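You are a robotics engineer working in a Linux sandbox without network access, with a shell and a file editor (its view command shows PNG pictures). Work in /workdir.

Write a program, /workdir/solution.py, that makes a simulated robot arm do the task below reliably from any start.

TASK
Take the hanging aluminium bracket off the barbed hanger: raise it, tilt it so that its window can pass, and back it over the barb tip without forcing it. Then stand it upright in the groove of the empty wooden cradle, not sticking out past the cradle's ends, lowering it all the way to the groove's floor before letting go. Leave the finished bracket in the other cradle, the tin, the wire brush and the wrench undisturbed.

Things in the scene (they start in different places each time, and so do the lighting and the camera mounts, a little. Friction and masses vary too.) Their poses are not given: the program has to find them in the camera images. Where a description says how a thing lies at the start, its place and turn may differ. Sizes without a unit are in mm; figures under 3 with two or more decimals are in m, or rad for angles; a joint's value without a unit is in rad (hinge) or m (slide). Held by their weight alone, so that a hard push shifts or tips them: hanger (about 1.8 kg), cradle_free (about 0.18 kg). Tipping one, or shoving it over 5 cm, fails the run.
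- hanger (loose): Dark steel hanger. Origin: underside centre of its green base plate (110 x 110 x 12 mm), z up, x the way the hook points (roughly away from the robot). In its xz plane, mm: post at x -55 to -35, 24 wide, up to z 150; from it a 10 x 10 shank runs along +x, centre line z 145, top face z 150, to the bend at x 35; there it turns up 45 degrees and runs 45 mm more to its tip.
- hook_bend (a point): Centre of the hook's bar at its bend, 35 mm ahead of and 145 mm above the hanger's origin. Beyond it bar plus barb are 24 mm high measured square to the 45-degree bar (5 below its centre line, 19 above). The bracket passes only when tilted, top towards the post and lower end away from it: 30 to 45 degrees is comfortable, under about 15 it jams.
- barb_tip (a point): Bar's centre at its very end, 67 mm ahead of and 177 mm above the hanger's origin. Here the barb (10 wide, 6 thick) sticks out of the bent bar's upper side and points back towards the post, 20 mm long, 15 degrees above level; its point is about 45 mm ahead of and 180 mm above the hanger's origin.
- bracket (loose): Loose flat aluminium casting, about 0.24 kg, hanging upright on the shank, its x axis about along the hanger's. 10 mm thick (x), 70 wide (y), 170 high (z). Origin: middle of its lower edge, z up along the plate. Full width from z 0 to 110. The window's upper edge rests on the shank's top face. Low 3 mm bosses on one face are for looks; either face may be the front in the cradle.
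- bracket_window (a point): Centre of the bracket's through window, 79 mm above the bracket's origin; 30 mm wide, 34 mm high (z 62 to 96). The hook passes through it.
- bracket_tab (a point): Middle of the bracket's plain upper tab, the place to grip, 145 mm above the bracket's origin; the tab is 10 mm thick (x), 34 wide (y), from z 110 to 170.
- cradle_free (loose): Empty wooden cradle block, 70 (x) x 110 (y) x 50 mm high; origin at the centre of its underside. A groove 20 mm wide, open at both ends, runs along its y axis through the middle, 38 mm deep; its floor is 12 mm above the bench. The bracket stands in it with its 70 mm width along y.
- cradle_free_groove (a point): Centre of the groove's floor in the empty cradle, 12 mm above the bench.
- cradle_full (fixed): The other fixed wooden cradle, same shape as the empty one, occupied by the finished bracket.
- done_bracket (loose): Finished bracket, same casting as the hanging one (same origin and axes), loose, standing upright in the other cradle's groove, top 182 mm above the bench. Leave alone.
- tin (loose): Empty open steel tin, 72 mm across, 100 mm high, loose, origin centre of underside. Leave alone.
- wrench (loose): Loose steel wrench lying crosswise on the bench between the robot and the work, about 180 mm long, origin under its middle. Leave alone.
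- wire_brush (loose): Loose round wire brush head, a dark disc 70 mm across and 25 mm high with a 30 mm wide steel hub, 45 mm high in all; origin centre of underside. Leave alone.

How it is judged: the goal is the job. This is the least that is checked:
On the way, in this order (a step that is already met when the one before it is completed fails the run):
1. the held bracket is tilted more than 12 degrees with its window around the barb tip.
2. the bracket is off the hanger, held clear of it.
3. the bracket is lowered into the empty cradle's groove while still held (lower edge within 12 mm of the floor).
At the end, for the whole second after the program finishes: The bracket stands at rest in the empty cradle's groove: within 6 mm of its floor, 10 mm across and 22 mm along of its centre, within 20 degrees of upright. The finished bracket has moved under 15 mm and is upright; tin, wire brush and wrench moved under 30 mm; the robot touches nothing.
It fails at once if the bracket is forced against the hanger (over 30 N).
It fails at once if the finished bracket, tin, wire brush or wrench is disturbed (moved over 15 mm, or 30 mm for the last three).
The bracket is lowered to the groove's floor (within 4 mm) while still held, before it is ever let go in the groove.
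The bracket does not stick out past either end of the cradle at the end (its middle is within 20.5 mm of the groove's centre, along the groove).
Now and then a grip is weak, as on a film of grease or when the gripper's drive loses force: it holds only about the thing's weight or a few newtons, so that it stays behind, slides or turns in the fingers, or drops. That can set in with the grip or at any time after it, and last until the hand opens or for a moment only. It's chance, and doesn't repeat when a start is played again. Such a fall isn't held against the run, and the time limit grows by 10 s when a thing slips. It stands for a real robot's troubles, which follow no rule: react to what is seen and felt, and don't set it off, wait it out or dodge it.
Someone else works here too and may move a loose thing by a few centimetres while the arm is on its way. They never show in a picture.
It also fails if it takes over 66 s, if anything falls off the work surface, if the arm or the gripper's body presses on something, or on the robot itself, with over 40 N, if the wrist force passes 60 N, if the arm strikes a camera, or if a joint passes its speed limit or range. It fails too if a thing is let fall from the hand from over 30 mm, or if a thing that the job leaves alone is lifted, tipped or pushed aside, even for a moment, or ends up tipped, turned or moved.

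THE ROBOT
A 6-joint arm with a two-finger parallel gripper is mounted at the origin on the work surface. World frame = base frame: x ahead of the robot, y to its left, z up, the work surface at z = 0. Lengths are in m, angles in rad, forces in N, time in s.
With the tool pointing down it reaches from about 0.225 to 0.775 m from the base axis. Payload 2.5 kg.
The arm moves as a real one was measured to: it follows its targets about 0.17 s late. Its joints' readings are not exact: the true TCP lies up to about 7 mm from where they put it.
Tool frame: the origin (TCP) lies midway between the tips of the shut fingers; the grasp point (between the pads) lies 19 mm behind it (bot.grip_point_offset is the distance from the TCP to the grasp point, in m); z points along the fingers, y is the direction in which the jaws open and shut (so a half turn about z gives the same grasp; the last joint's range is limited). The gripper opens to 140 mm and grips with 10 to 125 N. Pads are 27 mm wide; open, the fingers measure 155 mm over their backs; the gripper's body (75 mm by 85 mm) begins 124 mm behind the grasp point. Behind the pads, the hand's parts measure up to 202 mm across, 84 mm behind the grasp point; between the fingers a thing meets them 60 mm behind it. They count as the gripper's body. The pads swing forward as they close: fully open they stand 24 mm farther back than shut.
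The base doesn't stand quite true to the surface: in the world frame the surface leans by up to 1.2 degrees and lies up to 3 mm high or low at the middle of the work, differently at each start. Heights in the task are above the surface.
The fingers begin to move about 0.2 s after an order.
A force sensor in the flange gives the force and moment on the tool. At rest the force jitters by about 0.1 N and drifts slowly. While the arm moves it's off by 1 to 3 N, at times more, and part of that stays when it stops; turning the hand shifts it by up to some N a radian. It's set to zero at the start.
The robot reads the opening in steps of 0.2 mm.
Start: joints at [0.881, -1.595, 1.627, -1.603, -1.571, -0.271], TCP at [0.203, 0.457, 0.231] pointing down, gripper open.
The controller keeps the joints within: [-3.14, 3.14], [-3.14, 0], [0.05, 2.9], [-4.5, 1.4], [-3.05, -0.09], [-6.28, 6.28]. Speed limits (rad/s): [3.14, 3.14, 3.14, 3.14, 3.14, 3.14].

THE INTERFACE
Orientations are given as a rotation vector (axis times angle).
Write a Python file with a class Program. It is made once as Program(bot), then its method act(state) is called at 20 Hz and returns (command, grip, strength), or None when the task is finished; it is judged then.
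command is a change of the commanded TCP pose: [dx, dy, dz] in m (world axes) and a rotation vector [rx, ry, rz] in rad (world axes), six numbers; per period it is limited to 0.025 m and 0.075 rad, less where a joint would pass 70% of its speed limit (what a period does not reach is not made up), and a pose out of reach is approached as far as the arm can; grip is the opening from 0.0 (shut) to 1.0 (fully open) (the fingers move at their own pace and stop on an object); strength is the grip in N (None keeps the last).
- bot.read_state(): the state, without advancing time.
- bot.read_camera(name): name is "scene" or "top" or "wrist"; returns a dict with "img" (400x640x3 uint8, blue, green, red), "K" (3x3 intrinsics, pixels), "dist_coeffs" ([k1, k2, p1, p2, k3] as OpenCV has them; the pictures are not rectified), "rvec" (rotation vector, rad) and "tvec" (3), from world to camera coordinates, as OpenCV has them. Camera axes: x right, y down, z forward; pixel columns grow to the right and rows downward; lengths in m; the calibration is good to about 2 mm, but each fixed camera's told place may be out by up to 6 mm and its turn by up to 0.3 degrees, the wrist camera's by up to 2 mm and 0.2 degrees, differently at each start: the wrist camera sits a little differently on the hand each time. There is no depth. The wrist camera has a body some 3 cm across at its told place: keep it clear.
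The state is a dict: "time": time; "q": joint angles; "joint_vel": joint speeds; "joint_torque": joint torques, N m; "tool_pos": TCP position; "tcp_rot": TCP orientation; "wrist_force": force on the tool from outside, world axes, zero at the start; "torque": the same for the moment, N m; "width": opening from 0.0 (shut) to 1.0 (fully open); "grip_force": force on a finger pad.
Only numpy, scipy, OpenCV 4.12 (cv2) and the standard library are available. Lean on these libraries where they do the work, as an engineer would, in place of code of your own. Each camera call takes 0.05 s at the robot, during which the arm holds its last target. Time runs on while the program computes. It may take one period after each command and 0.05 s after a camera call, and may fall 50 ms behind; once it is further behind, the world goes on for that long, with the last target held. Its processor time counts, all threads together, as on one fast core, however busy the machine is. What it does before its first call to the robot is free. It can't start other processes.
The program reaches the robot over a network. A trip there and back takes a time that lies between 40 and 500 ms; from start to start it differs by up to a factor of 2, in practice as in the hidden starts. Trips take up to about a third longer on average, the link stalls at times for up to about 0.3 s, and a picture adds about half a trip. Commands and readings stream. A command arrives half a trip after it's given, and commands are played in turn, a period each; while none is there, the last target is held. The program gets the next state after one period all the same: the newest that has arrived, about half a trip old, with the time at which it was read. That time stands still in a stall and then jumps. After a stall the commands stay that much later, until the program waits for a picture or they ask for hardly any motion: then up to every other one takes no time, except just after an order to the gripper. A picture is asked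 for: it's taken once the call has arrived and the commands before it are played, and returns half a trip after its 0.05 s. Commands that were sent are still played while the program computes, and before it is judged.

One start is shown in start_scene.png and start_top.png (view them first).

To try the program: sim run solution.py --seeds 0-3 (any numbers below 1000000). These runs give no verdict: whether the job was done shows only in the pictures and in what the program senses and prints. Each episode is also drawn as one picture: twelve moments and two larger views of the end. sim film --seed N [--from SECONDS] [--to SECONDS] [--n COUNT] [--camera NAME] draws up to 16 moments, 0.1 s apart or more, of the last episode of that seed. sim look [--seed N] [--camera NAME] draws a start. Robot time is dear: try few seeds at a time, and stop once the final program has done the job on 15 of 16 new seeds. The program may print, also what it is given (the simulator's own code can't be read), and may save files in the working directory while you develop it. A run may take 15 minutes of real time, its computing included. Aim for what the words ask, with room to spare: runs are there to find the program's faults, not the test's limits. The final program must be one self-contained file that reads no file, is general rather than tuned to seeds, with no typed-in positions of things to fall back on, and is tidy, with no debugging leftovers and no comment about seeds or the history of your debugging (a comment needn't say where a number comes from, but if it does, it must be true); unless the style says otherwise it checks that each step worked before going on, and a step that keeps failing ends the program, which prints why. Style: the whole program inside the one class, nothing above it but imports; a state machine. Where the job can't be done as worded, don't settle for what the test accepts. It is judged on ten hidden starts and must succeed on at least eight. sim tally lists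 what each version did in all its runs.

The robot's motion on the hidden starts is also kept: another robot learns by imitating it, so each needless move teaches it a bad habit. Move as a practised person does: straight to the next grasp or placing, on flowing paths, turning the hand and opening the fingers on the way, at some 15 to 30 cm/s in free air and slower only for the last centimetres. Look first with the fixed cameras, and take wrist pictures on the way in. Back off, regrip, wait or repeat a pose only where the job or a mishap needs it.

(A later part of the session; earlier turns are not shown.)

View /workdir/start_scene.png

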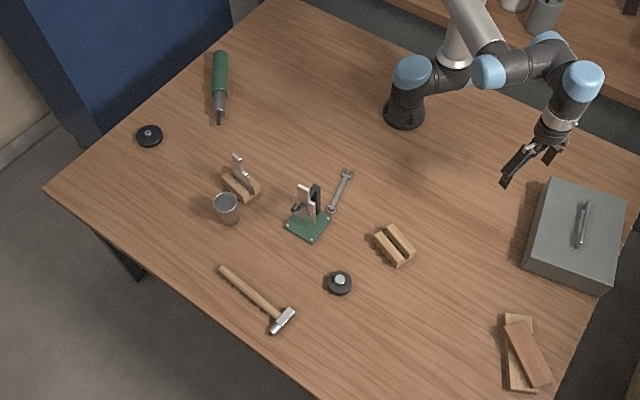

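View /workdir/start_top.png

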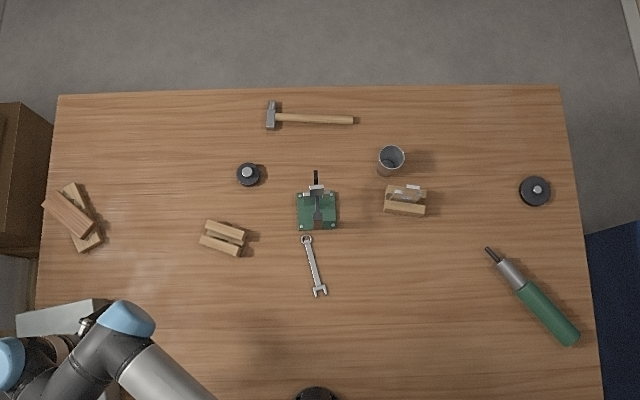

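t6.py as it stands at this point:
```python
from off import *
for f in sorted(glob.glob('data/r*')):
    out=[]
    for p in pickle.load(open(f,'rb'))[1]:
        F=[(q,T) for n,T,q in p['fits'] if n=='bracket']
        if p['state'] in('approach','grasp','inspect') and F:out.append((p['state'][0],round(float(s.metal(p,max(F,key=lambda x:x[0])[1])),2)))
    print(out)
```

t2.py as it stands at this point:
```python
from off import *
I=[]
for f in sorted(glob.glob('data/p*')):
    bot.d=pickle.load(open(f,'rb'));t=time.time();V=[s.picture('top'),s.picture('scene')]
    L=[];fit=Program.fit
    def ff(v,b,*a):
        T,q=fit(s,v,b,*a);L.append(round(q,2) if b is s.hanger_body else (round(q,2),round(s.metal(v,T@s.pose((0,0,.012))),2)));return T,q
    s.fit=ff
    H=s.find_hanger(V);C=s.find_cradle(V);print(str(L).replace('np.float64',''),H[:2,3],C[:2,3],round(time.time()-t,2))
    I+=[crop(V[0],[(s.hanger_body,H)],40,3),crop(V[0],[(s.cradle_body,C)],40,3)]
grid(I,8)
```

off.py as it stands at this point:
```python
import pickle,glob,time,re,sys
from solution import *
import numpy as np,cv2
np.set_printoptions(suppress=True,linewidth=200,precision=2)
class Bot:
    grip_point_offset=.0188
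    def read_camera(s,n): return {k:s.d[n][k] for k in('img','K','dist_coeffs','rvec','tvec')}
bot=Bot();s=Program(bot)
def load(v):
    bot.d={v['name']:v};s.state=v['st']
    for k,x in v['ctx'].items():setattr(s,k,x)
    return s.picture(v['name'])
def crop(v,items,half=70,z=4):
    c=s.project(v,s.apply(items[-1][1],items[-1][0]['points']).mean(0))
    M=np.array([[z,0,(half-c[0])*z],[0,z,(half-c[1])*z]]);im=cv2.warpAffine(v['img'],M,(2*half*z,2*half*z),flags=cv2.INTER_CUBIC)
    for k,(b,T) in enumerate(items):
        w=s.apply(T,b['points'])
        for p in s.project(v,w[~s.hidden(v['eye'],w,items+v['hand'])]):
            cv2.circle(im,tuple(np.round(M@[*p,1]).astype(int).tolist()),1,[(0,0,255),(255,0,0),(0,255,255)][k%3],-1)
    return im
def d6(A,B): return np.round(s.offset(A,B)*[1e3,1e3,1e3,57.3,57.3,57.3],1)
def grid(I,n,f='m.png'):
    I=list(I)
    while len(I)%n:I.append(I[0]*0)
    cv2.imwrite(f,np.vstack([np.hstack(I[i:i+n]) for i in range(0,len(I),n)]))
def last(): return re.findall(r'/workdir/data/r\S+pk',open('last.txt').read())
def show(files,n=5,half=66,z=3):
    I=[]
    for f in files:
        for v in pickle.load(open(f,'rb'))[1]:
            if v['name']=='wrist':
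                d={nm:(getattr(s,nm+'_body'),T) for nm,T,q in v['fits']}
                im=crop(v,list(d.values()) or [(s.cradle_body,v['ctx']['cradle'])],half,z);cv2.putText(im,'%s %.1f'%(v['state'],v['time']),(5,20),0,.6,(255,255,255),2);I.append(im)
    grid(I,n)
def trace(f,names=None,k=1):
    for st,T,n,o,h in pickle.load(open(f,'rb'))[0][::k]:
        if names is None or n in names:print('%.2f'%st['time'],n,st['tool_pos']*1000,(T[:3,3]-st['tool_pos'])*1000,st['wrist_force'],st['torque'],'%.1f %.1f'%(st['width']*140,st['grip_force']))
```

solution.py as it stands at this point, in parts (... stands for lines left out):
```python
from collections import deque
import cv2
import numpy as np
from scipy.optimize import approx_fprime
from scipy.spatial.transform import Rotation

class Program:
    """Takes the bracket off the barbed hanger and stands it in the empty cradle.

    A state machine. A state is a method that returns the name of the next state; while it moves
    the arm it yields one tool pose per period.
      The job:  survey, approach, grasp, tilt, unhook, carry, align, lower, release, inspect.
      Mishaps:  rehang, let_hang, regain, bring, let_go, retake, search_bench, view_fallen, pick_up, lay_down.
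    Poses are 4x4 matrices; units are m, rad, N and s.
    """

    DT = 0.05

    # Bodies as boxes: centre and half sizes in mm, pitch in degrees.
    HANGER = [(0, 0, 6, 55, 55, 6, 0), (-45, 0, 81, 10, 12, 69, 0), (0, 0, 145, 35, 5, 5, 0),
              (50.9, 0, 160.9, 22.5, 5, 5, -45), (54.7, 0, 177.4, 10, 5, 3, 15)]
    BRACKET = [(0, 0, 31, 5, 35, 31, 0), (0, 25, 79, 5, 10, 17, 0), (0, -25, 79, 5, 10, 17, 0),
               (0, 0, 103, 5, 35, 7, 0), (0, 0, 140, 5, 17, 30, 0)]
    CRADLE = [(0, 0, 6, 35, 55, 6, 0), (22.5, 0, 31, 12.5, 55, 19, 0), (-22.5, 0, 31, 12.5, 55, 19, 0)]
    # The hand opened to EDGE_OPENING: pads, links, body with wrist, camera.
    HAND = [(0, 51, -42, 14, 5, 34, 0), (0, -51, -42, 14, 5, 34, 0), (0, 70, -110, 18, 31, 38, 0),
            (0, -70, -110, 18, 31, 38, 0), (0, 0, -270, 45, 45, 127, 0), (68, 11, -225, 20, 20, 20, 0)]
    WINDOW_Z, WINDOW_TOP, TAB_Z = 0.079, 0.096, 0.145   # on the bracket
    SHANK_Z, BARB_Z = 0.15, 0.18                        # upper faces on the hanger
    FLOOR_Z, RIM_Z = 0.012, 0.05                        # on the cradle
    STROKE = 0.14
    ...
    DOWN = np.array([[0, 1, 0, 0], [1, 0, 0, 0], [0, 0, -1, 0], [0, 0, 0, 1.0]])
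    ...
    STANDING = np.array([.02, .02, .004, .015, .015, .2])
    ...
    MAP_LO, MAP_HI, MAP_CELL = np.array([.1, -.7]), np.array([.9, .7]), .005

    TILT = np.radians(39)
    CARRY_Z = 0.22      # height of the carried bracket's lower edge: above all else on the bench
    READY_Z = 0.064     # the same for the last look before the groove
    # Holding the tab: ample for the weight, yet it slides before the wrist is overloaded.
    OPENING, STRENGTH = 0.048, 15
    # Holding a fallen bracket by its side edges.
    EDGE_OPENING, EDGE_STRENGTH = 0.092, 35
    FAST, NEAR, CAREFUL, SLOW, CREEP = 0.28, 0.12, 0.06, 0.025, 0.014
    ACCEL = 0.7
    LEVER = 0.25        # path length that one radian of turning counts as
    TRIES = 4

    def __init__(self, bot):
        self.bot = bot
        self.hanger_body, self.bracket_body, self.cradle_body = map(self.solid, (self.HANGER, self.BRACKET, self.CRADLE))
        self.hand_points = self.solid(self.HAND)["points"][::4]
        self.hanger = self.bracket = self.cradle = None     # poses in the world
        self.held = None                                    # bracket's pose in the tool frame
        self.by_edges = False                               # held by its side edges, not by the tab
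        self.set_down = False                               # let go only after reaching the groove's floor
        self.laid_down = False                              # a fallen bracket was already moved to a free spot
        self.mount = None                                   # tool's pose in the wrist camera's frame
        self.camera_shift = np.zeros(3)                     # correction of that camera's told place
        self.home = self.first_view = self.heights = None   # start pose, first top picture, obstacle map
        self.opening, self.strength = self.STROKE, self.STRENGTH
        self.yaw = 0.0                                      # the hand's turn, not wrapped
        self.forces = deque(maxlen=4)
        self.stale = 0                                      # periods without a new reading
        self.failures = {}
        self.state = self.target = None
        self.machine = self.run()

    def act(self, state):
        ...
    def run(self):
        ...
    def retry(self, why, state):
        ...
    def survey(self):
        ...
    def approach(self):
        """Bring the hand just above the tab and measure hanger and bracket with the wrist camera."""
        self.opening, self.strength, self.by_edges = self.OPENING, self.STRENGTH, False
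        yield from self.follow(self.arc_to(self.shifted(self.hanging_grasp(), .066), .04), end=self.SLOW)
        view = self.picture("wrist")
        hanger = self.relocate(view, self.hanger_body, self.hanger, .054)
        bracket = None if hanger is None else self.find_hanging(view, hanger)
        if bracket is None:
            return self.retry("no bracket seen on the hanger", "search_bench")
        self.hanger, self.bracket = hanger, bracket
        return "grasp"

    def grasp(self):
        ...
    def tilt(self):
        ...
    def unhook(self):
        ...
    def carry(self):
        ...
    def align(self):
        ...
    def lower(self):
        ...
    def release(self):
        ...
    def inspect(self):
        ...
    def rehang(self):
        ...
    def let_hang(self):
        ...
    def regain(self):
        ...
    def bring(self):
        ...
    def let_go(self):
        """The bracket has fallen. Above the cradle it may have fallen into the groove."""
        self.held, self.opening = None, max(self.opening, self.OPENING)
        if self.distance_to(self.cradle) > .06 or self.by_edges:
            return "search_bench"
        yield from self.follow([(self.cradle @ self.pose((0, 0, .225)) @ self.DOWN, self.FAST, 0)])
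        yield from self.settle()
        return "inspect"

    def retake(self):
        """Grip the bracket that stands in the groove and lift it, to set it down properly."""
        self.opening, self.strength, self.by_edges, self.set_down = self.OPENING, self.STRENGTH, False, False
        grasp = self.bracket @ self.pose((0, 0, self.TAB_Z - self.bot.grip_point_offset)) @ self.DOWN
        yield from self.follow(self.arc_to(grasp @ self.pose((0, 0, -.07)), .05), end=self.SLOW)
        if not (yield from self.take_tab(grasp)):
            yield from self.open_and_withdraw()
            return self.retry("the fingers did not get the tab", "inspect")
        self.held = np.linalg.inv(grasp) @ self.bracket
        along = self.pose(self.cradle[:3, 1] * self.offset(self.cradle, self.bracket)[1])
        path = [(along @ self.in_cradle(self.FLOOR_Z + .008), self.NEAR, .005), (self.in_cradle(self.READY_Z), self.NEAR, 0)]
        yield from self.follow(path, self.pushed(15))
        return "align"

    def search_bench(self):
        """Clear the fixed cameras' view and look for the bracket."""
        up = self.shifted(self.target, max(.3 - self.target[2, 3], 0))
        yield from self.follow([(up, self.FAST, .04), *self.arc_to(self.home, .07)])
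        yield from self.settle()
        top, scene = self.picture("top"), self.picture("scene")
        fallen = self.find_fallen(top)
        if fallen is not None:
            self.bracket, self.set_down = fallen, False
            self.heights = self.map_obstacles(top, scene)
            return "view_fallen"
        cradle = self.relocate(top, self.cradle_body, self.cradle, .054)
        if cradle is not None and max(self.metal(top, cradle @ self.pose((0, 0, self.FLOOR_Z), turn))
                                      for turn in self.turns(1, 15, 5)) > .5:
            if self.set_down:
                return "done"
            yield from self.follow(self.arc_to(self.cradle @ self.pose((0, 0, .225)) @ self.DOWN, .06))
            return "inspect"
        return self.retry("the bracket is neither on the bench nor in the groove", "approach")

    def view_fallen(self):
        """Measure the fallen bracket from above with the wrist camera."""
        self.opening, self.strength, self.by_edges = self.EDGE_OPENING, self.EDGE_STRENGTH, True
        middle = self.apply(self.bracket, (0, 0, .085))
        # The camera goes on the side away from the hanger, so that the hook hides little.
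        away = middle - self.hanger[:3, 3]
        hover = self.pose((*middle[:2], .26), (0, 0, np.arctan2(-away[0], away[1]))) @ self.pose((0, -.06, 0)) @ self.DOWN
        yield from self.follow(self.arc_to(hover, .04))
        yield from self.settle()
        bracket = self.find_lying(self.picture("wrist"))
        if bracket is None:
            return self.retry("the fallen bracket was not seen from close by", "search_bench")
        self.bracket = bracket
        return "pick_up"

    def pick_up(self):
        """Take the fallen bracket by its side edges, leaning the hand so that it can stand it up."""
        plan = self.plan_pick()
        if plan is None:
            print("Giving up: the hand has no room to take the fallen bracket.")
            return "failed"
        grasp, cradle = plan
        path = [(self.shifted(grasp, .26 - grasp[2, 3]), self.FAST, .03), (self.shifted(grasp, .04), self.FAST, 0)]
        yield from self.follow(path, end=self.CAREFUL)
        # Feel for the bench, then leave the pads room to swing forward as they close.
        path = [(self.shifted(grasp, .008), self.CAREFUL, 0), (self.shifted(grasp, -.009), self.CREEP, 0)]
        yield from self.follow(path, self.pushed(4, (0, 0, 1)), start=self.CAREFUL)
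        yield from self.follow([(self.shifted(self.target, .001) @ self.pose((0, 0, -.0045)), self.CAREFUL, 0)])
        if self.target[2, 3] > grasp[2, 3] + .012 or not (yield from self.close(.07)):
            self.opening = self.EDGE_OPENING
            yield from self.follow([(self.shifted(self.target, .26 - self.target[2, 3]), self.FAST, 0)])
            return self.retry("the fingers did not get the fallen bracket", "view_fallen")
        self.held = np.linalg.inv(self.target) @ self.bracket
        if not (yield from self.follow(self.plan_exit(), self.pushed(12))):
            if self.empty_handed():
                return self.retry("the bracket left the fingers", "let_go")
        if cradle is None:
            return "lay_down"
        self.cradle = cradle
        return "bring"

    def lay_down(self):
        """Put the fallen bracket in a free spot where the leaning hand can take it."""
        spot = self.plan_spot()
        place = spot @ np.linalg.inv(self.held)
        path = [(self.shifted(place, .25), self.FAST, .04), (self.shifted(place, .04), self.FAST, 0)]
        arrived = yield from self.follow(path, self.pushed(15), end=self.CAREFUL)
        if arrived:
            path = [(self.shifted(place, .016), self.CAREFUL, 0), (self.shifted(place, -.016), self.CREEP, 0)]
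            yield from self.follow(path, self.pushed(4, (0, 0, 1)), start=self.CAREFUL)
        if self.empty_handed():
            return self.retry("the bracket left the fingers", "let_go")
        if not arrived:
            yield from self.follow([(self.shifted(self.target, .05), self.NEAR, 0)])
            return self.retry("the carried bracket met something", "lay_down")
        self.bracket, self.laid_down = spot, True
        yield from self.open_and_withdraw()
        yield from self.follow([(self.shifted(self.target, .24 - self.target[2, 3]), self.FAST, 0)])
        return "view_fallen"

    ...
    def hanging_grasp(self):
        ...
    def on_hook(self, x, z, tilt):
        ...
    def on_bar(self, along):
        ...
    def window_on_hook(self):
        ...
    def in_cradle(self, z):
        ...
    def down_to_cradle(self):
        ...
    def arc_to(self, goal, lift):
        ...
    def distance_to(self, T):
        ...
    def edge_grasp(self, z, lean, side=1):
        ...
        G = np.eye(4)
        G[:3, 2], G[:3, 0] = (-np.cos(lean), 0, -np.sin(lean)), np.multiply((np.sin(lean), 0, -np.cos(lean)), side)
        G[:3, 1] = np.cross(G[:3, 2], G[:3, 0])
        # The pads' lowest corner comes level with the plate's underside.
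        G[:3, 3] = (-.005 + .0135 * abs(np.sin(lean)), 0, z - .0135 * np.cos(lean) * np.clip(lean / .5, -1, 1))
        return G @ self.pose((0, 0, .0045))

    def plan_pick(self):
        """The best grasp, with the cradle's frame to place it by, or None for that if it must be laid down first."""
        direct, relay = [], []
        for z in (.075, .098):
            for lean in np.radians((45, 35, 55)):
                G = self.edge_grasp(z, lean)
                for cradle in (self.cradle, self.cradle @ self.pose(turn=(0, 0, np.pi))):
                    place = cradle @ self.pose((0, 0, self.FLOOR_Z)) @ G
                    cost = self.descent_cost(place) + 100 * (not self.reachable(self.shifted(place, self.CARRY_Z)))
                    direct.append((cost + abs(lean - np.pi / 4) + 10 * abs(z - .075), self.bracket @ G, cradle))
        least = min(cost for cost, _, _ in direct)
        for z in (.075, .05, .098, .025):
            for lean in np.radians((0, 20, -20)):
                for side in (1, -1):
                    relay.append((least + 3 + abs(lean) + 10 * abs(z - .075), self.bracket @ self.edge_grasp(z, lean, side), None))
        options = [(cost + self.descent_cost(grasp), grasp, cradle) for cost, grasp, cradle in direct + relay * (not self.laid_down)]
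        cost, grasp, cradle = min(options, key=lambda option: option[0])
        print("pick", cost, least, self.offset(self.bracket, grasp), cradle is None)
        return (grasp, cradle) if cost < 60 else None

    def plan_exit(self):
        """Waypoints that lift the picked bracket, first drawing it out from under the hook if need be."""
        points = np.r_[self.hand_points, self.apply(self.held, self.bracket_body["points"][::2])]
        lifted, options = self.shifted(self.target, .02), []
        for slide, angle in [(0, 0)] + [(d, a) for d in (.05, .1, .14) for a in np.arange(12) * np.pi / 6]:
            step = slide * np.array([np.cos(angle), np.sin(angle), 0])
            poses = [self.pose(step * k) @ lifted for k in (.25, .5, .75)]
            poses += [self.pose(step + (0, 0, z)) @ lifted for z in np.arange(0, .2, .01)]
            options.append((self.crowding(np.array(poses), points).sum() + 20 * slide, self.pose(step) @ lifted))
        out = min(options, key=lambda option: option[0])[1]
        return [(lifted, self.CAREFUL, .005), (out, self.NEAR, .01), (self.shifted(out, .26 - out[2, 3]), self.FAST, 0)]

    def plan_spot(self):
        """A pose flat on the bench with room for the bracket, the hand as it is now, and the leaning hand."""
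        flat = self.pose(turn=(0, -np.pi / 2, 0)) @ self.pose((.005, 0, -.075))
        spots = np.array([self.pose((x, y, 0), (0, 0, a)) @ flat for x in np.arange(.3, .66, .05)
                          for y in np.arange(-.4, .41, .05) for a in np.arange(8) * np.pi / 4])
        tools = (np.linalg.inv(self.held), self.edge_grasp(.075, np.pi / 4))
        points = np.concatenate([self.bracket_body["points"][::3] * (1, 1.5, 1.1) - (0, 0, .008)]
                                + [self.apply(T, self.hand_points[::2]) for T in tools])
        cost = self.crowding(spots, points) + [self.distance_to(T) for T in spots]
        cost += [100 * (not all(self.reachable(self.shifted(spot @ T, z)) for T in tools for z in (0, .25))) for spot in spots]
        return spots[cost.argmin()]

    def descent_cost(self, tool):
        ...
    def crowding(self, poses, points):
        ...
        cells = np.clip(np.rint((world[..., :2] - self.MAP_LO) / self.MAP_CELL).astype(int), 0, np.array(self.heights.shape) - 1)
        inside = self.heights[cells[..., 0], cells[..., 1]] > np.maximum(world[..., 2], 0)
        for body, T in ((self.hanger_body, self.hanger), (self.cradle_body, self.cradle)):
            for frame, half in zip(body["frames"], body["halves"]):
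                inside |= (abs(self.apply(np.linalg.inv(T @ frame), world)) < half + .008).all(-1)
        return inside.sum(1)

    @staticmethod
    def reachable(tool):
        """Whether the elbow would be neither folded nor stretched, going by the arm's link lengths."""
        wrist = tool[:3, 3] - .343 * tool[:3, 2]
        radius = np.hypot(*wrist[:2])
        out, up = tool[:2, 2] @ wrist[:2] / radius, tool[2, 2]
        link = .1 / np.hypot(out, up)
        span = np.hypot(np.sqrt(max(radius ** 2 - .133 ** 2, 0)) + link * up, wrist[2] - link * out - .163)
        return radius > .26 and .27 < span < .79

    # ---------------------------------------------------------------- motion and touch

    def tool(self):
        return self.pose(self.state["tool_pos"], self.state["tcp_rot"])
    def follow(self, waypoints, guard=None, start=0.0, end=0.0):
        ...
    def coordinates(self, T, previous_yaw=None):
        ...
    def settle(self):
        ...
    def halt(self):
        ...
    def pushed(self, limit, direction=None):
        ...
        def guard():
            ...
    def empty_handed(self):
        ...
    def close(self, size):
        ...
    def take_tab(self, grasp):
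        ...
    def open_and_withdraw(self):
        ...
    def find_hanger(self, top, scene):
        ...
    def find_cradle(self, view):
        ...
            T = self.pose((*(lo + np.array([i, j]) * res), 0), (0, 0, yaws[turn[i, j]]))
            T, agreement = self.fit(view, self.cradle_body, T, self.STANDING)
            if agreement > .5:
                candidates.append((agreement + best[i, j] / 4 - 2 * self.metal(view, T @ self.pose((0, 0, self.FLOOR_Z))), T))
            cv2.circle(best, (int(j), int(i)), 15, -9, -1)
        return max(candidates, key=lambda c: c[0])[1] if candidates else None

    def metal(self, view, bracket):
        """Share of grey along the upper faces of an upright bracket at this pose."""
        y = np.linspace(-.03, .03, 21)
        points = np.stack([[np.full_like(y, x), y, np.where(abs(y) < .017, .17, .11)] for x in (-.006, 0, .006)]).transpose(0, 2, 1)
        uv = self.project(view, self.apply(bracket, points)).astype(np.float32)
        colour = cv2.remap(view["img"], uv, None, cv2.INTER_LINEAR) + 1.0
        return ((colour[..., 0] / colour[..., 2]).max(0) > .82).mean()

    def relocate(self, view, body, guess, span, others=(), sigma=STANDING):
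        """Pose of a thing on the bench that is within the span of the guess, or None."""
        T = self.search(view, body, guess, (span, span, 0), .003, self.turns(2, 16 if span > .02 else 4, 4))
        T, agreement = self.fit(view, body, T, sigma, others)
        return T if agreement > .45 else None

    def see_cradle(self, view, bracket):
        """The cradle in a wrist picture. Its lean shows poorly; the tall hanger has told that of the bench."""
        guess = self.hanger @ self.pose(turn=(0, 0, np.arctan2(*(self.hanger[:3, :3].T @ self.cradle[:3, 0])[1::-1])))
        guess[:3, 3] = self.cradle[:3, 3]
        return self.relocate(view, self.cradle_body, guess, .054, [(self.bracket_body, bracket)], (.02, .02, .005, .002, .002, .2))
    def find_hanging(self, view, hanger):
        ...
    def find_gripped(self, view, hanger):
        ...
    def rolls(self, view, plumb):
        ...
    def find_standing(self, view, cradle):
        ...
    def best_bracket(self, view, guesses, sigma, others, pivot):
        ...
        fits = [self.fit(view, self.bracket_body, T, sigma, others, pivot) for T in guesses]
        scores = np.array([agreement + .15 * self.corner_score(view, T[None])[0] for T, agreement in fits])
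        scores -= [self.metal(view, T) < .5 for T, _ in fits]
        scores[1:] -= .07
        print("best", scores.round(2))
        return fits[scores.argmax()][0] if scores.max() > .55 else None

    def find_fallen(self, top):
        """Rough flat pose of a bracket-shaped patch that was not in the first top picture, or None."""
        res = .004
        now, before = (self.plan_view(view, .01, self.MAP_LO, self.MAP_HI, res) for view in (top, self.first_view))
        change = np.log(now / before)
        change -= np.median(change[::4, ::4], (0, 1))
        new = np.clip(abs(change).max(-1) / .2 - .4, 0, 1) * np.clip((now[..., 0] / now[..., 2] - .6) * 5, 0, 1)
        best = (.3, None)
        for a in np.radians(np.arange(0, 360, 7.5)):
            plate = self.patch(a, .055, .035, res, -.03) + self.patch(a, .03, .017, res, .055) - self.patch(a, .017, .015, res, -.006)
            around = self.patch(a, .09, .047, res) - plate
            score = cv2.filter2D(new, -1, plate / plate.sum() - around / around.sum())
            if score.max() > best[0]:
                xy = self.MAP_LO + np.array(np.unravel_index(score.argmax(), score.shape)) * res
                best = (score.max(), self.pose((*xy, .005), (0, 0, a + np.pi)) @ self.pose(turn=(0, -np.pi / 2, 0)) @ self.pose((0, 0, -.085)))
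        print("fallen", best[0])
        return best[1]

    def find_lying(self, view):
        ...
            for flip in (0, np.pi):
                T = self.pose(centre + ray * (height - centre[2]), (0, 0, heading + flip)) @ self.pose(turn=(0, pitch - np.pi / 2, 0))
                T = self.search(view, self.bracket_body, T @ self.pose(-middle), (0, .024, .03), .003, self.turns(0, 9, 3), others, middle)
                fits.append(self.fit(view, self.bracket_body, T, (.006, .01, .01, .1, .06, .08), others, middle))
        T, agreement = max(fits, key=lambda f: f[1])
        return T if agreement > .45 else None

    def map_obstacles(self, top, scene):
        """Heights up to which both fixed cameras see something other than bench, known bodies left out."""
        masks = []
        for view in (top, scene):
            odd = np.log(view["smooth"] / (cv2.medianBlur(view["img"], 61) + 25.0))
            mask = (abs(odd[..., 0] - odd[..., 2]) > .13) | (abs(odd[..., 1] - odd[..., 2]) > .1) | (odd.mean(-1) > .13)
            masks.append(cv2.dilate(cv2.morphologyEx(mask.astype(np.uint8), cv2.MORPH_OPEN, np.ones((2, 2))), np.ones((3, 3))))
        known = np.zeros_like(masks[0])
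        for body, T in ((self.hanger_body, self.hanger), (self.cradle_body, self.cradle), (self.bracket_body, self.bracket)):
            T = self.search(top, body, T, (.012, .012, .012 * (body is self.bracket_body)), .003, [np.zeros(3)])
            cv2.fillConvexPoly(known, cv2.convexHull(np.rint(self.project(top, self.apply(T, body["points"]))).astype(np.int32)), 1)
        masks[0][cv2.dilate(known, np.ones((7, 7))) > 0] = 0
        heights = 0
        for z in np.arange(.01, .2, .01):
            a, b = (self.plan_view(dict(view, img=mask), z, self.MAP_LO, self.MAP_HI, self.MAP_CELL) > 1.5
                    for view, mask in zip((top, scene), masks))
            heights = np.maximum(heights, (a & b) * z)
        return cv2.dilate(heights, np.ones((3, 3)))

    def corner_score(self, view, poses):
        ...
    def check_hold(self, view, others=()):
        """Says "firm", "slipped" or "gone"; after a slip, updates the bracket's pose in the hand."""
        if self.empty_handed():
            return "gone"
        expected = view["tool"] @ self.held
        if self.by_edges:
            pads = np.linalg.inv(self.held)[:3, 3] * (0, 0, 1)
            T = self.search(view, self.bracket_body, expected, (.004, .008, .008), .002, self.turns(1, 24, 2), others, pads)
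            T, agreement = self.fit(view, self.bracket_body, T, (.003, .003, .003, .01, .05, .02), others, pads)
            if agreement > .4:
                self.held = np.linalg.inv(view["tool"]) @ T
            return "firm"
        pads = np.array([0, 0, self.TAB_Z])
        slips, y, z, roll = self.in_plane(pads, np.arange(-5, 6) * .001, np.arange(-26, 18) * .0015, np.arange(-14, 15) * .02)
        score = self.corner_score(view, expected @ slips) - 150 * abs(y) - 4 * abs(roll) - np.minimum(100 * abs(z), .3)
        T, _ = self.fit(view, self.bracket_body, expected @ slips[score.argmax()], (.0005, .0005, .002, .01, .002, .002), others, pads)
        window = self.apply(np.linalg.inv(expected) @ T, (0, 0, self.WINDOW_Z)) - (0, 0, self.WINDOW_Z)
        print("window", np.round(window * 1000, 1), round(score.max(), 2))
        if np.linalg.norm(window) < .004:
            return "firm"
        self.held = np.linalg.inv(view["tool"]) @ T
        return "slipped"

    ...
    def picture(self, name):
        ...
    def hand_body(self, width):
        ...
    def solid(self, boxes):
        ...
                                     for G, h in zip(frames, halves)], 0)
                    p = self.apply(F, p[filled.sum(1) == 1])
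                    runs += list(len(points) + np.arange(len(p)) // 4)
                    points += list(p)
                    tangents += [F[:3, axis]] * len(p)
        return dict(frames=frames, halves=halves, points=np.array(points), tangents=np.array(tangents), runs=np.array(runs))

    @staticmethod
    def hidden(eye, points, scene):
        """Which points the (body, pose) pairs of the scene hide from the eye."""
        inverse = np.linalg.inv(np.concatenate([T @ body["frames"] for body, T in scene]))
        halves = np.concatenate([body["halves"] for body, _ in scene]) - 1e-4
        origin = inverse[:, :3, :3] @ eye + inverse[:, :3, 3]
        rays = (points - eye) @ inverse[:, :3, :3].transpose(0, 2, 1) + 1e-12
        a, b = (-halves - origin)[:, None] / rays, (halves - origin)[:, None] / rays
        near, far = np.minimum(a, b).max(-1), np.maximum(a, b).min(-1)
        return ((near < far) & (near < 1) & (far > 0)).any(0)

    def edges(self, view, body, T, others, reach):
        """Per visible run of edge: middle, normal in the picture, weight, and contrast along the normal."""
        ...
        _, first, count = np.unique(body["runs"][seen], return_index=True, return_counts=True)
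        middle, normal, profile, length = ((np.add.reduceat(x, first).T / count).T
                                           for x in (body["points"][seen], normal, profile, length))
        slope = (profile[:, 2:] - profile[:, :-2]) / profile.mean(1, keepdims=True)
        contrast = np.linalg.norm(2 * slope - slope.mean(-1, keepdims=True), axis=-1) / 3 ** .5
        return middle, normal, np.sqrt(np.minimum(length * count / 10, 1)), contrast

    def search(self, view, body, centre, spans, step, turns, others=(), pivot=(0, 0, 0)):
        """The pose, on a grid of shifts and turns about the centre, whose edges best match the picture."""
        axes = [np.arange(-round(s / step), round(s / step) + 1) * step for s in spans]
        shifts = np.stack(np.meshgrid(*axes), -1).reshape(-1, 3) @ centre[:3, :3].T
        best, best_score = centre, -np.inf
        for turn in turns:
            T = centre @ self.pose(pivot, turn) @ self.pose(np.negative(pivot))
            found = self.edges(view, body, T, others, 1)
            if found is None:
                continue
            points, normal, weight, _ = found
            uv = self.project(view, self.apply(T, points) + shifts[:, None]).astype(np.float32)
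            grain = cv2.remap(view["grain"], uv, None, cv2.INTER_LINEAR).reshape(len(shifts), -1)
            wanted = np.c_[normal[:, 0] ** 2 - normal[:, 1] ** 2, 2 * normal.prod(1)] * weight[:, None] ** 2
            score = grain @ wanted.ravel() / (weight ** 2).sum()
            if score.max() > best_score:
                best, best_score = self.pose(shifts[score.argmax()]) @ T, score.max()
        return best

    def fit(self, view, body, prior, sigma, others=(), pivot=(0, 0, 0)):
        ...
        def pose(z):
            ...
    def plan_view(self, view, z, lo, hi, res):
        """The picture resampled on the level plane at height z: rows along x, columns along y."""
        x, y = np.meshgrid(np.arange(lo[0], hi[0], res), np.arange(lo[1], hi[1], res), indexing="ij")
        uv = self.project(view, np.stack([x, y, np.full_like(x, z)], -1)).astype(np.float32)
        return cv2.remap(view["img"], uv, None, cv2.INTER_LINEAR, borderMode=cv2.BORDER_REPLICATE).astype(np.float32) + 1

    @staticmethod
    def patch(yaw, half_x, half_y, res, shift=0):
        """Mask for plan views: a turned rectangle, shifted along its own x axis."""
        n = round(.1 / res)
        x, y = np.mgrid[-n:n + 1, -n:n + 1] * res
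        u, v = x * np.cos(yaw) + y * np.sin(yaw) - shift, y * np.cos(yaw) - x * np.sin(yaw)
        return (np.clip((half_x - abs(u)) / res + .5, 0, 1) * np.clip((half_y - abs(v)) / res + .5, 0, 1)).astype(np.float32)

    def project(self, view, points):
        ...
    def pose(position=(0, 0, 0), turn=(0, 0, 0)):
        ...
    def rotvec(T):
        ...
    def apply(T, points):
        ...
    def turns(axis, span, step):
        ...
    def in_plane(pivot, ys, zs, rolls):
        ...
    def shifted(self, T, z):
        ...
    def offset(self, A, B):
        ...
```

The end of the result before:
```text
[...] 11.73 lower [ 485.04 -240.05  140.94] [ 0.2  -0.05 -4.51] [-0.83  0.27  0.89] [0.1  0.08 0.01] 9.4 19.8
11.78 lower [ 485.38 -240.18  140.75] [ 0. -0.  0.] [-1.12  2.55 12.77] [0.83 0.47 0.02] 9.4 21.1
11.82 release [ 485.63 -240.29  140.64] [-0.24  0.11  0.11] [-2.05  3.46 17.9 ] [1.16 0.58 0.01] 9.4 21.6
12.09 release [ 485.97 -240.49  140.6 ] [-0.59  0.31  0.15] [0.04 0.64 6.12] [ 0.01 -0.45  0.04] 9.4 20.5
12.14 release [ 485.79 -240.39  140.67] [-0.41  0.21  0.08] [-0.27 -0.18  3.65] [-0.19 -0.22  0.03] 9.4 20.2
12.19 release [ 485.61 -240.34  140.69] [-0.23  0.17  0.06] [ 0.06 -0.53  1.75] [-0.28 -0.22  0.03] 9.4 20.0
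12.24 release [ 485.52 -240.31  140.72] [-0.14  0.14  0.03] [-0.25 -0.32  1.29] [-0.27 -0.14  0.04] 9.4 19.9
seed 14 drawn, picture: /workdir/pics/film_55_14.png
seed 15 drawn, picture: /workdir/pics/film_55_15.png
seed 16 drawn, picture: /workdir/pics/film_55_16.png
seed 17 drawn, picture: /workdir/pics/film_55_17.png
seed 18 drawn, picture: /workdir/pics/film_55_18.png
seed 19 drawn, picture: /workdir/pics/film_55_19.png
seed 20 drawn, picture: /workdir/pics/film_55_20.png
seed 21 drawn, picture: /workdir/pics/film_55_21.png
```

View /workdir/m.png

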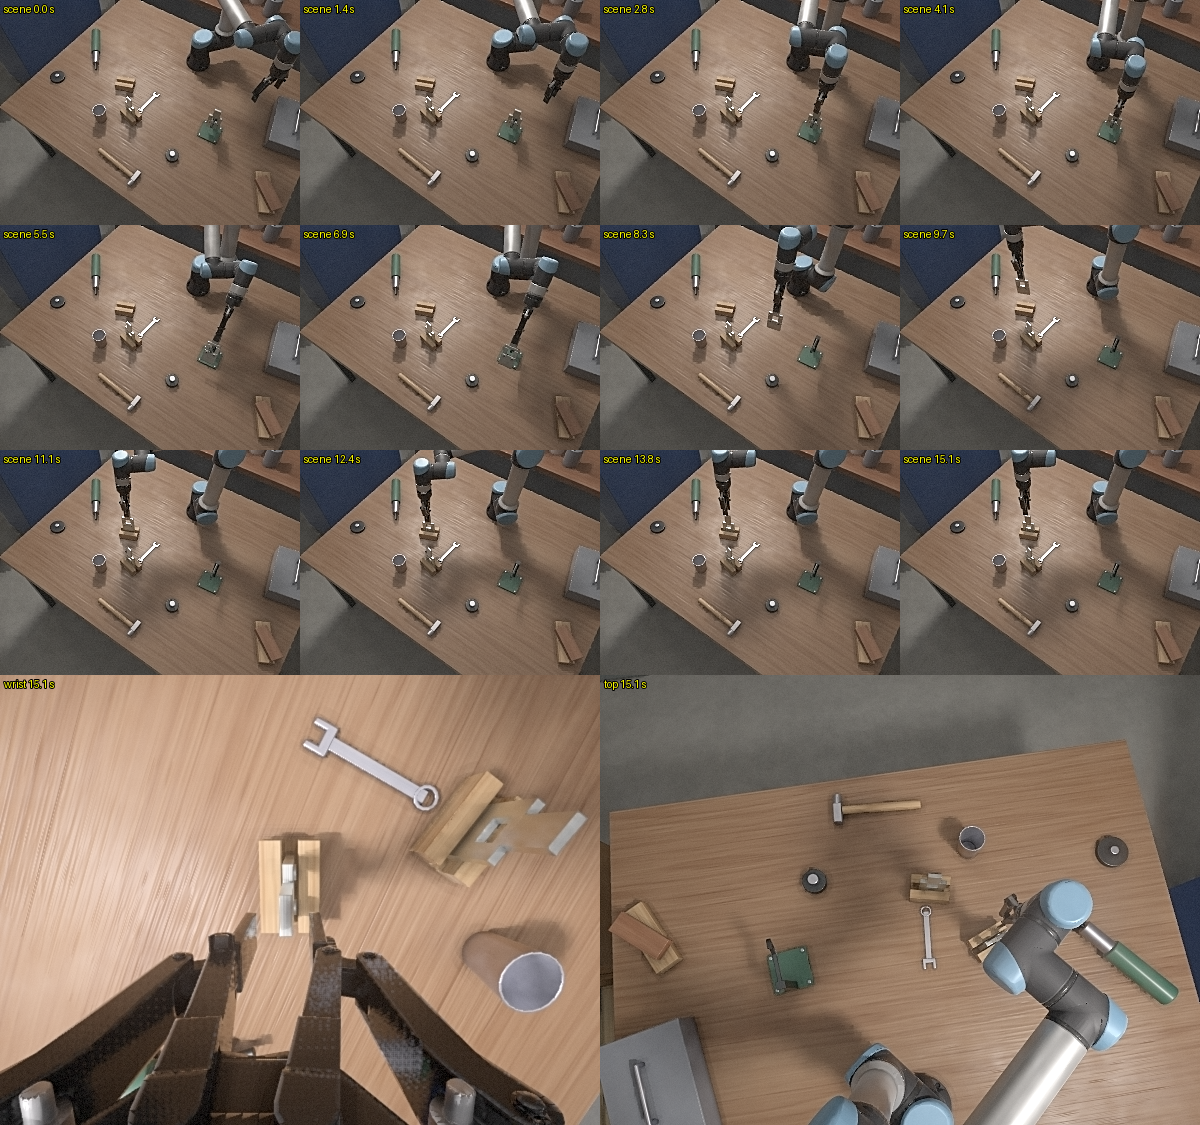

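```bash
cd /workdir; python3 - <<'E'
s=open('/workdir/solution.py').read()
def rep(a,b):
    global s
    assert s.count(a)==1,(a,s.count(a));s=s.replace(a,b)
def between(a,b,new):
    global s
    i=s.index(a);j=s.index(b,i);s=s[:i]+new+s[j:]
s=s.replace("by_edges","leaning").replace("EDGE_OPENING","PICK_OPENING").replace("EDGE_STRENGTH","PICK_STRENGTH")
rep("        self.leaning = False                               # held by its side edges, not by the tab","        self.leaning = False                                # taken from the bench by a leaning hand, not by the tab")
rep("    # Holding a fallen bracket by its side edges.","    # Taking a fallen bracket from the bench.")
rep("0.025, 0.014","0.025, 0.012")
rep('''        self.hand_points = self.solid(self.HAND)["points"][::4]
''','''        self.hand_points = np.concatenate([self.grid(np.divide(box[3:6], 1000), .02) + np.divide(box[:3], 1000) for box in self.HAND])
''')
rep('''    @staticmethod
    def turns(''','''    @staticmethod
    def grid(half, step):
        """Points that fill a box of these half sizes, at most a step apart."""
        axes = [np.linspace(-h, h, 1 + int(np.ceil(2 * h / step - 1e-6))) for h in half]
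        return np.stack(np.meshgrid(*axes), -1).reshape(-1, 3)

    @staticmethod
    def turns(''')
rep('''step, turns, others=(), pivot=(0, 0, 0)):
        """The pose, on a grid of shifts and turns about the centre, whose edges best match the picture."""
        axes = [np.arange(-round(s / step), round(s / step) + 1) * step for s in spans]
        shifts = np.stack(np.meshgrid(*axes), -1).reshape(-1, 3) @ centre[:3, :3].T
''','''step, turns, others=(), pivot=(0, 0, 0), world_axes=False):
        """The pose, on a grid of shifts and turns about the centre, whose edges best match the picture."""
        shifts = self.grid(np.round(np.divide(spans, step)) * step, step)
        if world_axes:
            turns = turns @ centre[:3, :3]
        else:
            shifts = shifts @ centre[:3, :3].T
''')
between("    def retake(self)","    def lay_down",'''    def retake(self):
        """Grip the tab of a bracket that stands in the groove or on the bench, and lift it."""
        self.opening, self.strength, self.leaning, self.set_down = self.OPENING, self.STRENGTH, False, False
        if self.bracket[:3, 0] @ self.cradle[:3, 0] < 0:
            self.bracket = self.bracket @ self.pose(turn=(0, 0, np.pi))
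        grasp = self.bracket @ self.pose((0, 0, self.TAB_Z - self.bot.grip_point_offset)) @ self.DOWN
        in_groove = np.linalg.norm((self.bracket - self.cradle)[:2, 3]) < .05
        yield from self.follow(self.arc_to(grasp @ self.pose((0, 0, -.07)), .05), end=self.SLOW)
        if not (yield from self.take_tab(grasp)):
            yield from self.open_and_withdraw()
            return self.retry("the fingers did not get the tab", "inspect" if in_groove else "search_bench")
        self.held = np.linalg.inv(grasp) @ self.bracket
        if not in_groove:
            return "bring"
        along = self.pose(self.cradle[:3, 1] * self.offset(self.cradle, self.bracket)[1])
        path = [(along @ self.in_cradle(self.FLOOR_Z + .008), self.NEAR, .005), (self.in_cradle(self.READY_Z), self.NEAR, 0)]
        yield from self.follow(path, self.pushed(15))
        return "align"

    def search_bench(self):
        """Clear the fixed cameras' view and look for the bracket."""
        up = self.shifted(self.target, max(.3 - self.target[2, 3], 0))
        yield from self.follow([(up, self.FAST, .04), *self.arc_to(self.home, .07)])
        yield from self.settle()
        top, scene = self.fixed_views = self.picture("top"), self.picture("scene")
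        cradle = self.relocate(top, self.cradle_body, self.cradle, .054)
        in_groove = cradle is not None and max(self.metal(top, cradle @ self.pose((0, 0, self.FLOOR_Z), turn))
                                               for turn in self.turns(1, 15, 5)) > .7
        if in_groove and self.set_down:
            return "done"
        if in_groove and "no bracket seen in the groove" not in self.failures:
            yield from self.follow(self.arc_to(self.cradle @ self.pose((0, 0, .225)) @ self.DOWN, .06))
            return "inspect"
        if cradle is not None and np.linalg.norm((cradle - self.cradle)[:2, 3]) > .015:
            self.cradle = cradle
        self.glint, self.set_down = self.find_glint(top), False
        if self.glint is None:
            return self.retry("the bracket is neither on the bench nor in the groove", "approach")
        return "view_fallen"

    def view_fallen(self):
        """Measure the fallen bracket from above with the wrist camera."""
        self.opening, self.strength, self.leaning = self.PICK_OPENING, self.PICK_STRENGTH, True
        # The camera goes on the side away from the hanger, so that the hook hides little.
        away = self.glint[:3, 3] - self.hanger[:3, 3]
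        hover = self.pose((*self.glint[:2, 3], .26), (0, 0, np.arctan2(-away[0], away[1]))) @ self.pose((0, -.06, 0)) @ self.DOWN
        yield from self.follow(self.arc_to(hover, .04))
        yield from self.settle()
        bracket = self.find_fallen(self.picture("wrist"))
        if bracket is None:
            return self.retry("the fallen bracket was not seen from close by", "search_bench")
        self.bracket = bracket
        if bracket[2, 2] > .75:
            return "retake"
        if not self.laid_down:
            self.heights = self.map_obstacles(*self.fixed_views)
        return "pick_up"

    def pick_up(self):
        """Take the fallen bracket with a leaning hand, so that the hand can stand it up."""
        flat = self.bracket[2, 0] > .5
        plan = self.plan_pick(flat)
        if plan is None:
            print("Giving up: the hand has no room to take the fallen bracket.")
            return "failed"
        grasp, cradle = plan
        above = self.shifted(grasp, .26 - grasp[2, 3])
        yield from self.follow([(above, self.FAST, .03), (self.shifted(grasp, .06), self.FAST, 0)], end=self.CAREFUL)
        # Beside a flat plate, feel for the bench; then leave the pads room to swing forward as they close.
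        path = [(self.shifted(grasp, .008), self.CAREFUL, 0), (self.shifted(grasp, -.009 * flat), self.CREEP, 0)]
        yield from self.follow(path, self.pushed(4, (0, 0, 1)), start=self.CAREFUL)
        if flat:
            yield from self.follow([(self.shifted(self.target, .001) @ self.pose((0, 0, -.0045)), self.CAREFUL, 0)])
        if self.target[2, 3] > grasp[2, 3] + .012 or not (yield from self.close(.07 if flat else .01)):
            self.opening = self.PICK_OPENING
            yield from self.settle()
            yield from self.follow([(above, self.FAST, 0)])
            return self.retry("the fingers did not get the fallen bracket", "view_fallen")
        self.held = np.linalg.inv(self.target) @ self.bracket
        yield from self.follow(self.plan_exit(), self.pushed(12))
        if self.empty_handed():
            return self.retry("the bracket left the fingers", "let_go")
        if cradle is None:
            return "lay_down"
        self.cradle = cradle
        return "bring"

''')
rep("        self.bracket, self.laid_down = spot, True\n","        self.glint, self.laid_down = spot @ self.pose((0, 0, .078), (0, np.pi / 2, 0)), True\n")
rep("        self.held, self.opening = None, max(self.opening, self.OPENING)\n","        self.held, self.opening, self.laid_down = None, max(self.opening, self.OPENING), False\n")
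rep("        self.home = self.first_view = self.heights = None   # start pose, first top picture, obstacle map\n","""        self.home = self.first_view = None                  # start pose, first top picture
        self.fixed_views = self.heights = None              # pictures after a fall, obstacle map
        self.glint = None                                   # rough place and long axis of a fallen bracket
""")
between("    def plan_pick(self)","    def plan_exit",'''    def face_grasp(self, lean):
        """Tool in the frame of a bracket standing y up on its side: pads on its faces, hand leaning towards the tab."""
        return self.pose((0, .012, .092), (lean - np.pi / 2, 0, 0)) @ self.pose(turn=(0, 0, np.pi)) @ self.DOWN @ self.pose(turn=(0, 0, np.pi))

    def plan_pick(self, flat):
        """The best grasp, with the cradle's frame to place it by, or None for that if it must be laid down first."""
        direct, relay = [], []
        for lean in np.radians((45, 35, 55)):
            for G in [self.edge_grasp(z, lean) for z in (.075, .098)] if flat else [self.face_grasp(lean)]:
                for cradle in (self.cradle, self.cradle @ self.pose(turn=(0, 0, np.pi))):
                    place = cradle @ self.pose((0, 0, self.FLOOR_Z)) @ G
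                    cost = self.descent_cost(place) + 100 * (not self.reachable(self.shifted(place, self.CARRY_Z)))
                    direct.append((cost + abs(lean - np.pi / 4) + G[2, 3], self.bracket @ G, cradle))
        least = min(cost for cost, _, _ in direct)
        if flat and not self.laid_down:
            relay = [(least + 2 + abs(lean) + 10 * abs(z - .075), self.bracket @ self.edge_grasp(z, lean, side), None)
                     for z in (.075, .05, .098, .025) for lean in np.radians((0, 20, -20)) for side in (1, -1)]
        options = [(cost + self.descent_cost(grasp), grasp, cradle) for cost, grasp, cradle in direct + relay]
        cost, grasp, cradle = min(options, key=lambda option: option[0])
        print("pick", cost, least, self.offset(self.bracket, grasp).round(3), cradle is None)
        return (grasp, cradle) if cost < 60 else None

''')
rep("self.hand_points[::2]) for T","self.hand_points[::3]) for T")
between("    def metal(","    def relocate",'''    def metal(self, view, bracket):
        """Share of grey on the faces that a bracket at this pose turns upwards."""
        up = np.eye(3)[abs(bracket[2, :3]).argmax()]
        body = self.bracket_body
        points = np.concatenate([F[:3, 3] + self.grid(half * (1 - up) * .6, .007) + up * np.sign(bracket[2, :3]) * (half + 3e-4)
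                                 for F, half in zip(body["frames"], body["halves"])])
        points = points[~self.hidden(view["eye"], self.apply(bracket, points), [(body, bracket), *view["hand"]])]
        if len(points) == 0:
            return 0.0
        uv = self.project(view, self.apply(bracket, points + np.outer((-.004, 0, .004), (1, 0, 0))[:, None]))
        blue, green, red = cv2.split(cv2.remap(view["img"], uv.astype(np.float32), None, cv2.INTER_LINEAR) + 1.0)
        return ((blue > .82 * red) & (green < 1.15 * red)).any(0).mean()

''')
between("    def find_fallen(self, top)","    def map_obstacles",'''    def find_glint(self, top):
        """The largest patch of bright grey that the first top picture lacks, as a pose with x along it; or None."""
        now, before = (self.plan_view(view, 0, self.MAP_LO, self.MAP_HI, .002) for view in (top, self.first_view))
        gain = np.log(now[..., 0] / before[..., 0])
        blue, green, red = cv2.split(now)
        new = (gain - np.median(gain) > .2) & (blue > .78 * red) & (green < 1.12 * red)
        new = cv2.morphologyEx(new.astype(np.uint8), cv2.MORPH_OPEN, np.ones((2, 2)))
        count, labels = cv2.connectedComponents(cv2.dilate(new, np.ones((15, 15))))
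        sizes = np.bincount(labels[new > 0], minlength=count)
        print("glint", np.sort(sizes)[-3:])
        if sizes.max() < 40:
            return None
        points = self.MAP_LO + np.argwhere((labels == sizes.argmax()) & (new > 0)) * .002
        axis = np.linalg.eigh(np.cov(points.T))[1][:, 1]
        return self.pose((*points.mean(0), 0), (0, 0, np.arctan2(axis[1], axis[0])))

    def find_fallen(self, view):
        """The bracket at the glint in a wrist picture: flat, propped up, on top of something, or on an edge."""
        others = [(self.hanger_body, self.hanger), (self.cradle_body, self.cradle)]
        # Each way to rest: the bracket's turn, the middle of its upward faces, and that point's height.
        face, top, side = np.array([(.005, 0, .078), (0, 0, .14), (0, .029, .085)])
        rests = [((0, p - np.pi / 2, 0), face, .011 + abs(np.sin(p)) * (.078 if p > 0 else .092))
                 for p in (0, .12, -.12, .3, -.3, .5, -.5, .75)]
        rests += [((0, -np.pi / 2, 0), face, .06), (np.ones(3) * 2 * np.pi / 27 ** .5, side, .064)]
        rests += [(self.rotvec(self.pose(turn=(0, 0, np.pi / 2)) @ self.pose(turn=(0, -p, 0))), top, .14 * np.cos(p)) for p in (0, .25, .5)]
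        ray = self.first_view["eye"] - self.glint[:3, 3]
        fits = []
        for turn, middle, height in rests[:1] if self.laid_down else rests:
            for flip in (0, np.pi):
                T = self.pose(ray / ray[2] * height) @ self.glint @ self.pose(turn=(0, 0, flip)) @ self.pose(turn=turn) @ self.pose(-middle)
                T = self.search(view, self.bracket_body, T, (.03, .03, 0), .003, self.turns(2, 18, 3), others, middle, True)
                T, agreement = self.fit(view, self.bracket_body, T, (.006, .006, .006, .06, .06, .06), others, middle)
                fits.append((agreement + .5 * self.metal(view, T), T))
        score, T = max(fits, key=lambda f: f[0])
        print("fallen", np.round([f[0] for f in fits], 2), T[2].round(2))
        return T if score > .85 else None

''')
between("        if self.leaning:\n            pads =","        pads = np.array([0, 0, self.TAB_Z])",'''        if self.leaning:
            pads, jaw_axis = np.linalg.inv(self.held)[:3, 3], abs(self.held[1, :3]).argmax()
            sigma = np.r_[np.full(3, .003), .01 + .04 * np.eye(3)[jaw_axis]]
            turned = self.search(view, self.bracket_body, expected, (.004, .008, .008), .002, self.turns(jaw_axis, 24, 2), others, pads)
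            (T, agreement), (moved, moved_agreement) = (self.fit(view, self.bracket_body, T, sigma, others, pads) for T in (expected, turned))
            self.held = np.linalg.inv(view["tool"]) @ (moved if moved_agreement > agreement + .15 else T)
            return "firm"
''')
rep("def patch(yaw, half_x, half_y, res, shift=0):","def patch(yaw, half_x, half_y, res):")
rep('"""Mask for plan views: a turned rectangle, shifted along its own x axis."""','"""Mask of a turned rectangle for plan views."""')
rep(" - shift,",",")
rep("        top, scene = self.fixed_views = self.picture(\"top\"), self.picture(\"scene\")\n","        self.fixed_views = top, _ = self.picture(\"top\"), self.picture(\"scene\")\n")
between("    def face_grasp","    def plan_pick",'''    def face_grasp(self, lean):
        """Tool in the frame of a bracket standing y up on its side: pads on its faces, hand leaning towards the tab."""
        return self.pose((0, .012, .092), (lean - np.pi / 2, 0, 0)) @ self.DOWN

''')
open('/workdir/solution.py','w').write(s)
E
sed -i 's/by_edges/leaning/g' devtail.py
cat > t8.py <<'E'
from off import *
print(s.face_grasp(np.pi/4).round(2),s.pose(turn=np.ones(3)*2*np.pi/27**.5).round(2),len(s.hand_points))
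I=[]
for f in re.findall(r'/workdir/data/r\S+pk',open('drop1.txt').read()):
    P=pickle.load(open(f,'rb'))[1];s.first_view=load(P[0]);n=0
    for i,p in enumerate(P):
        if p['state']=='search_bench' and p['name']=='top' and n==0:
            n=1;top=load(p);sc=load(P[i+1]);s.glint=s.find_glint(top);v=load(P[i+2]);t=time.time();B=s.find_fallen(v);print(time.time()-t)
            if B is not None:
                I.append(crop(v,[(s.bracket_body,B)],90,3));s.bracket=B;s.heights=s.map_obstacles(top,sc)
                if B[2,2]<.75:
                    t=time.time();g,c=s.plan_pick(True);s.target=g;s.held=np.linalg.inv(g)@B;print([p[0][:3,3] for p in s.plan_exit()],s.plan_spot(),time.time()-t)
grid(I,2)
E
OMP_NUM_THREADS=1 python3 t8.py; python3 t6.py | sort | uniq -c;  OMP_NUM_THREADS=1 python3 t2.py | cut -c1-110; OMP_NUM_THREADS=1 python3 t8.py >/dev/null
```

View /workdir/m.png

```text
[[ 0.    1.    0.    0.  ]
 [ 0.71  0.   -0.71  0.01]
 [-0.71  0.   -0.71  0.09]
 [ 0.    0.    0.    1.  ]] [[0. 0. 1. 0.]
 [1. 0. 0. 0.]
 [0. 1. 0. 0.]
 [0. 0. 0. 1.]] 741
glint [  64  517 2218]
fallen [1.44 1.   1.43 0.68 1.44 0.97 1.41 0.76 1.42 0.78 1.35 0.67 1.11 0.8  1.04 0.61 1.41 0.76 0.71 0.7  0.98 0.96 0.9  0.83 0.67 0.48] [1.   0.   0.02 0.  ]
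0.604456901550293
pick 45.2611034591094 43.2611034591094 [-0.01  0.    0.07  2.22 -0.   -2.22] True
[array([ 0.46, -0.11,  0.02]), array([ 0.46, -0.11,  0.02]), array([ 0.46, -0.11,  0.26])] [[ 0.   -0.71 -0.71  0.45]
 [ 0.    0.71 -0.71 -0.1 ]
 [ 1.    0.    0.    0.  ]
 [ 0.    0.    0.    1.  ]] 0.45812392234802246
glint [ 41 163 620]
fallen [0.5 0.5 0.5 0.5 0.5 0.5 0.5 0.5 0.5 0.5 0.5 0.5 0.5 0.5 0.  0.5 0.5 0.5 0.5 0.5 0.5 0.5 0.5 0.5 0.5 0.5] [1.   0.   0.   0.01]
0.192793607711792
      1 [('a', 1.0), ('g', 1.0), ('a', 0.6), ('g', 1.0), ('a', 1.0), ('g', 1.0), ('a', 1.0), ('g', 1.0), ('a', 1.0), ('g', 1.0)]
      1 [('a', 1.0), ('g', 1.0), ('a', 1.0), ('g', 1.0)]
      2 [('a', 1.0), ('g', 1.0), ('i', 0.0), ('i', 0.0), ('i', 0.0), ('i', 0.0)]
      9 [('a', 1.0), ('g', 1.0), ('i', 1.0)]
     15 [('a', 1.0), ('g', 1.0)]
Traceback (most recent call last):
  File "/workdir/t2.py", line 9, in <module>
    H=s.find_hanger(V);C=s.find_cradle(V);print(str(L).replace('np.float64',''),H[:2,3],C[:2,3],round(time.time()-t,2))
TypeError: Program.find_hanger() missing 1 required positional argument: 'scene'
```

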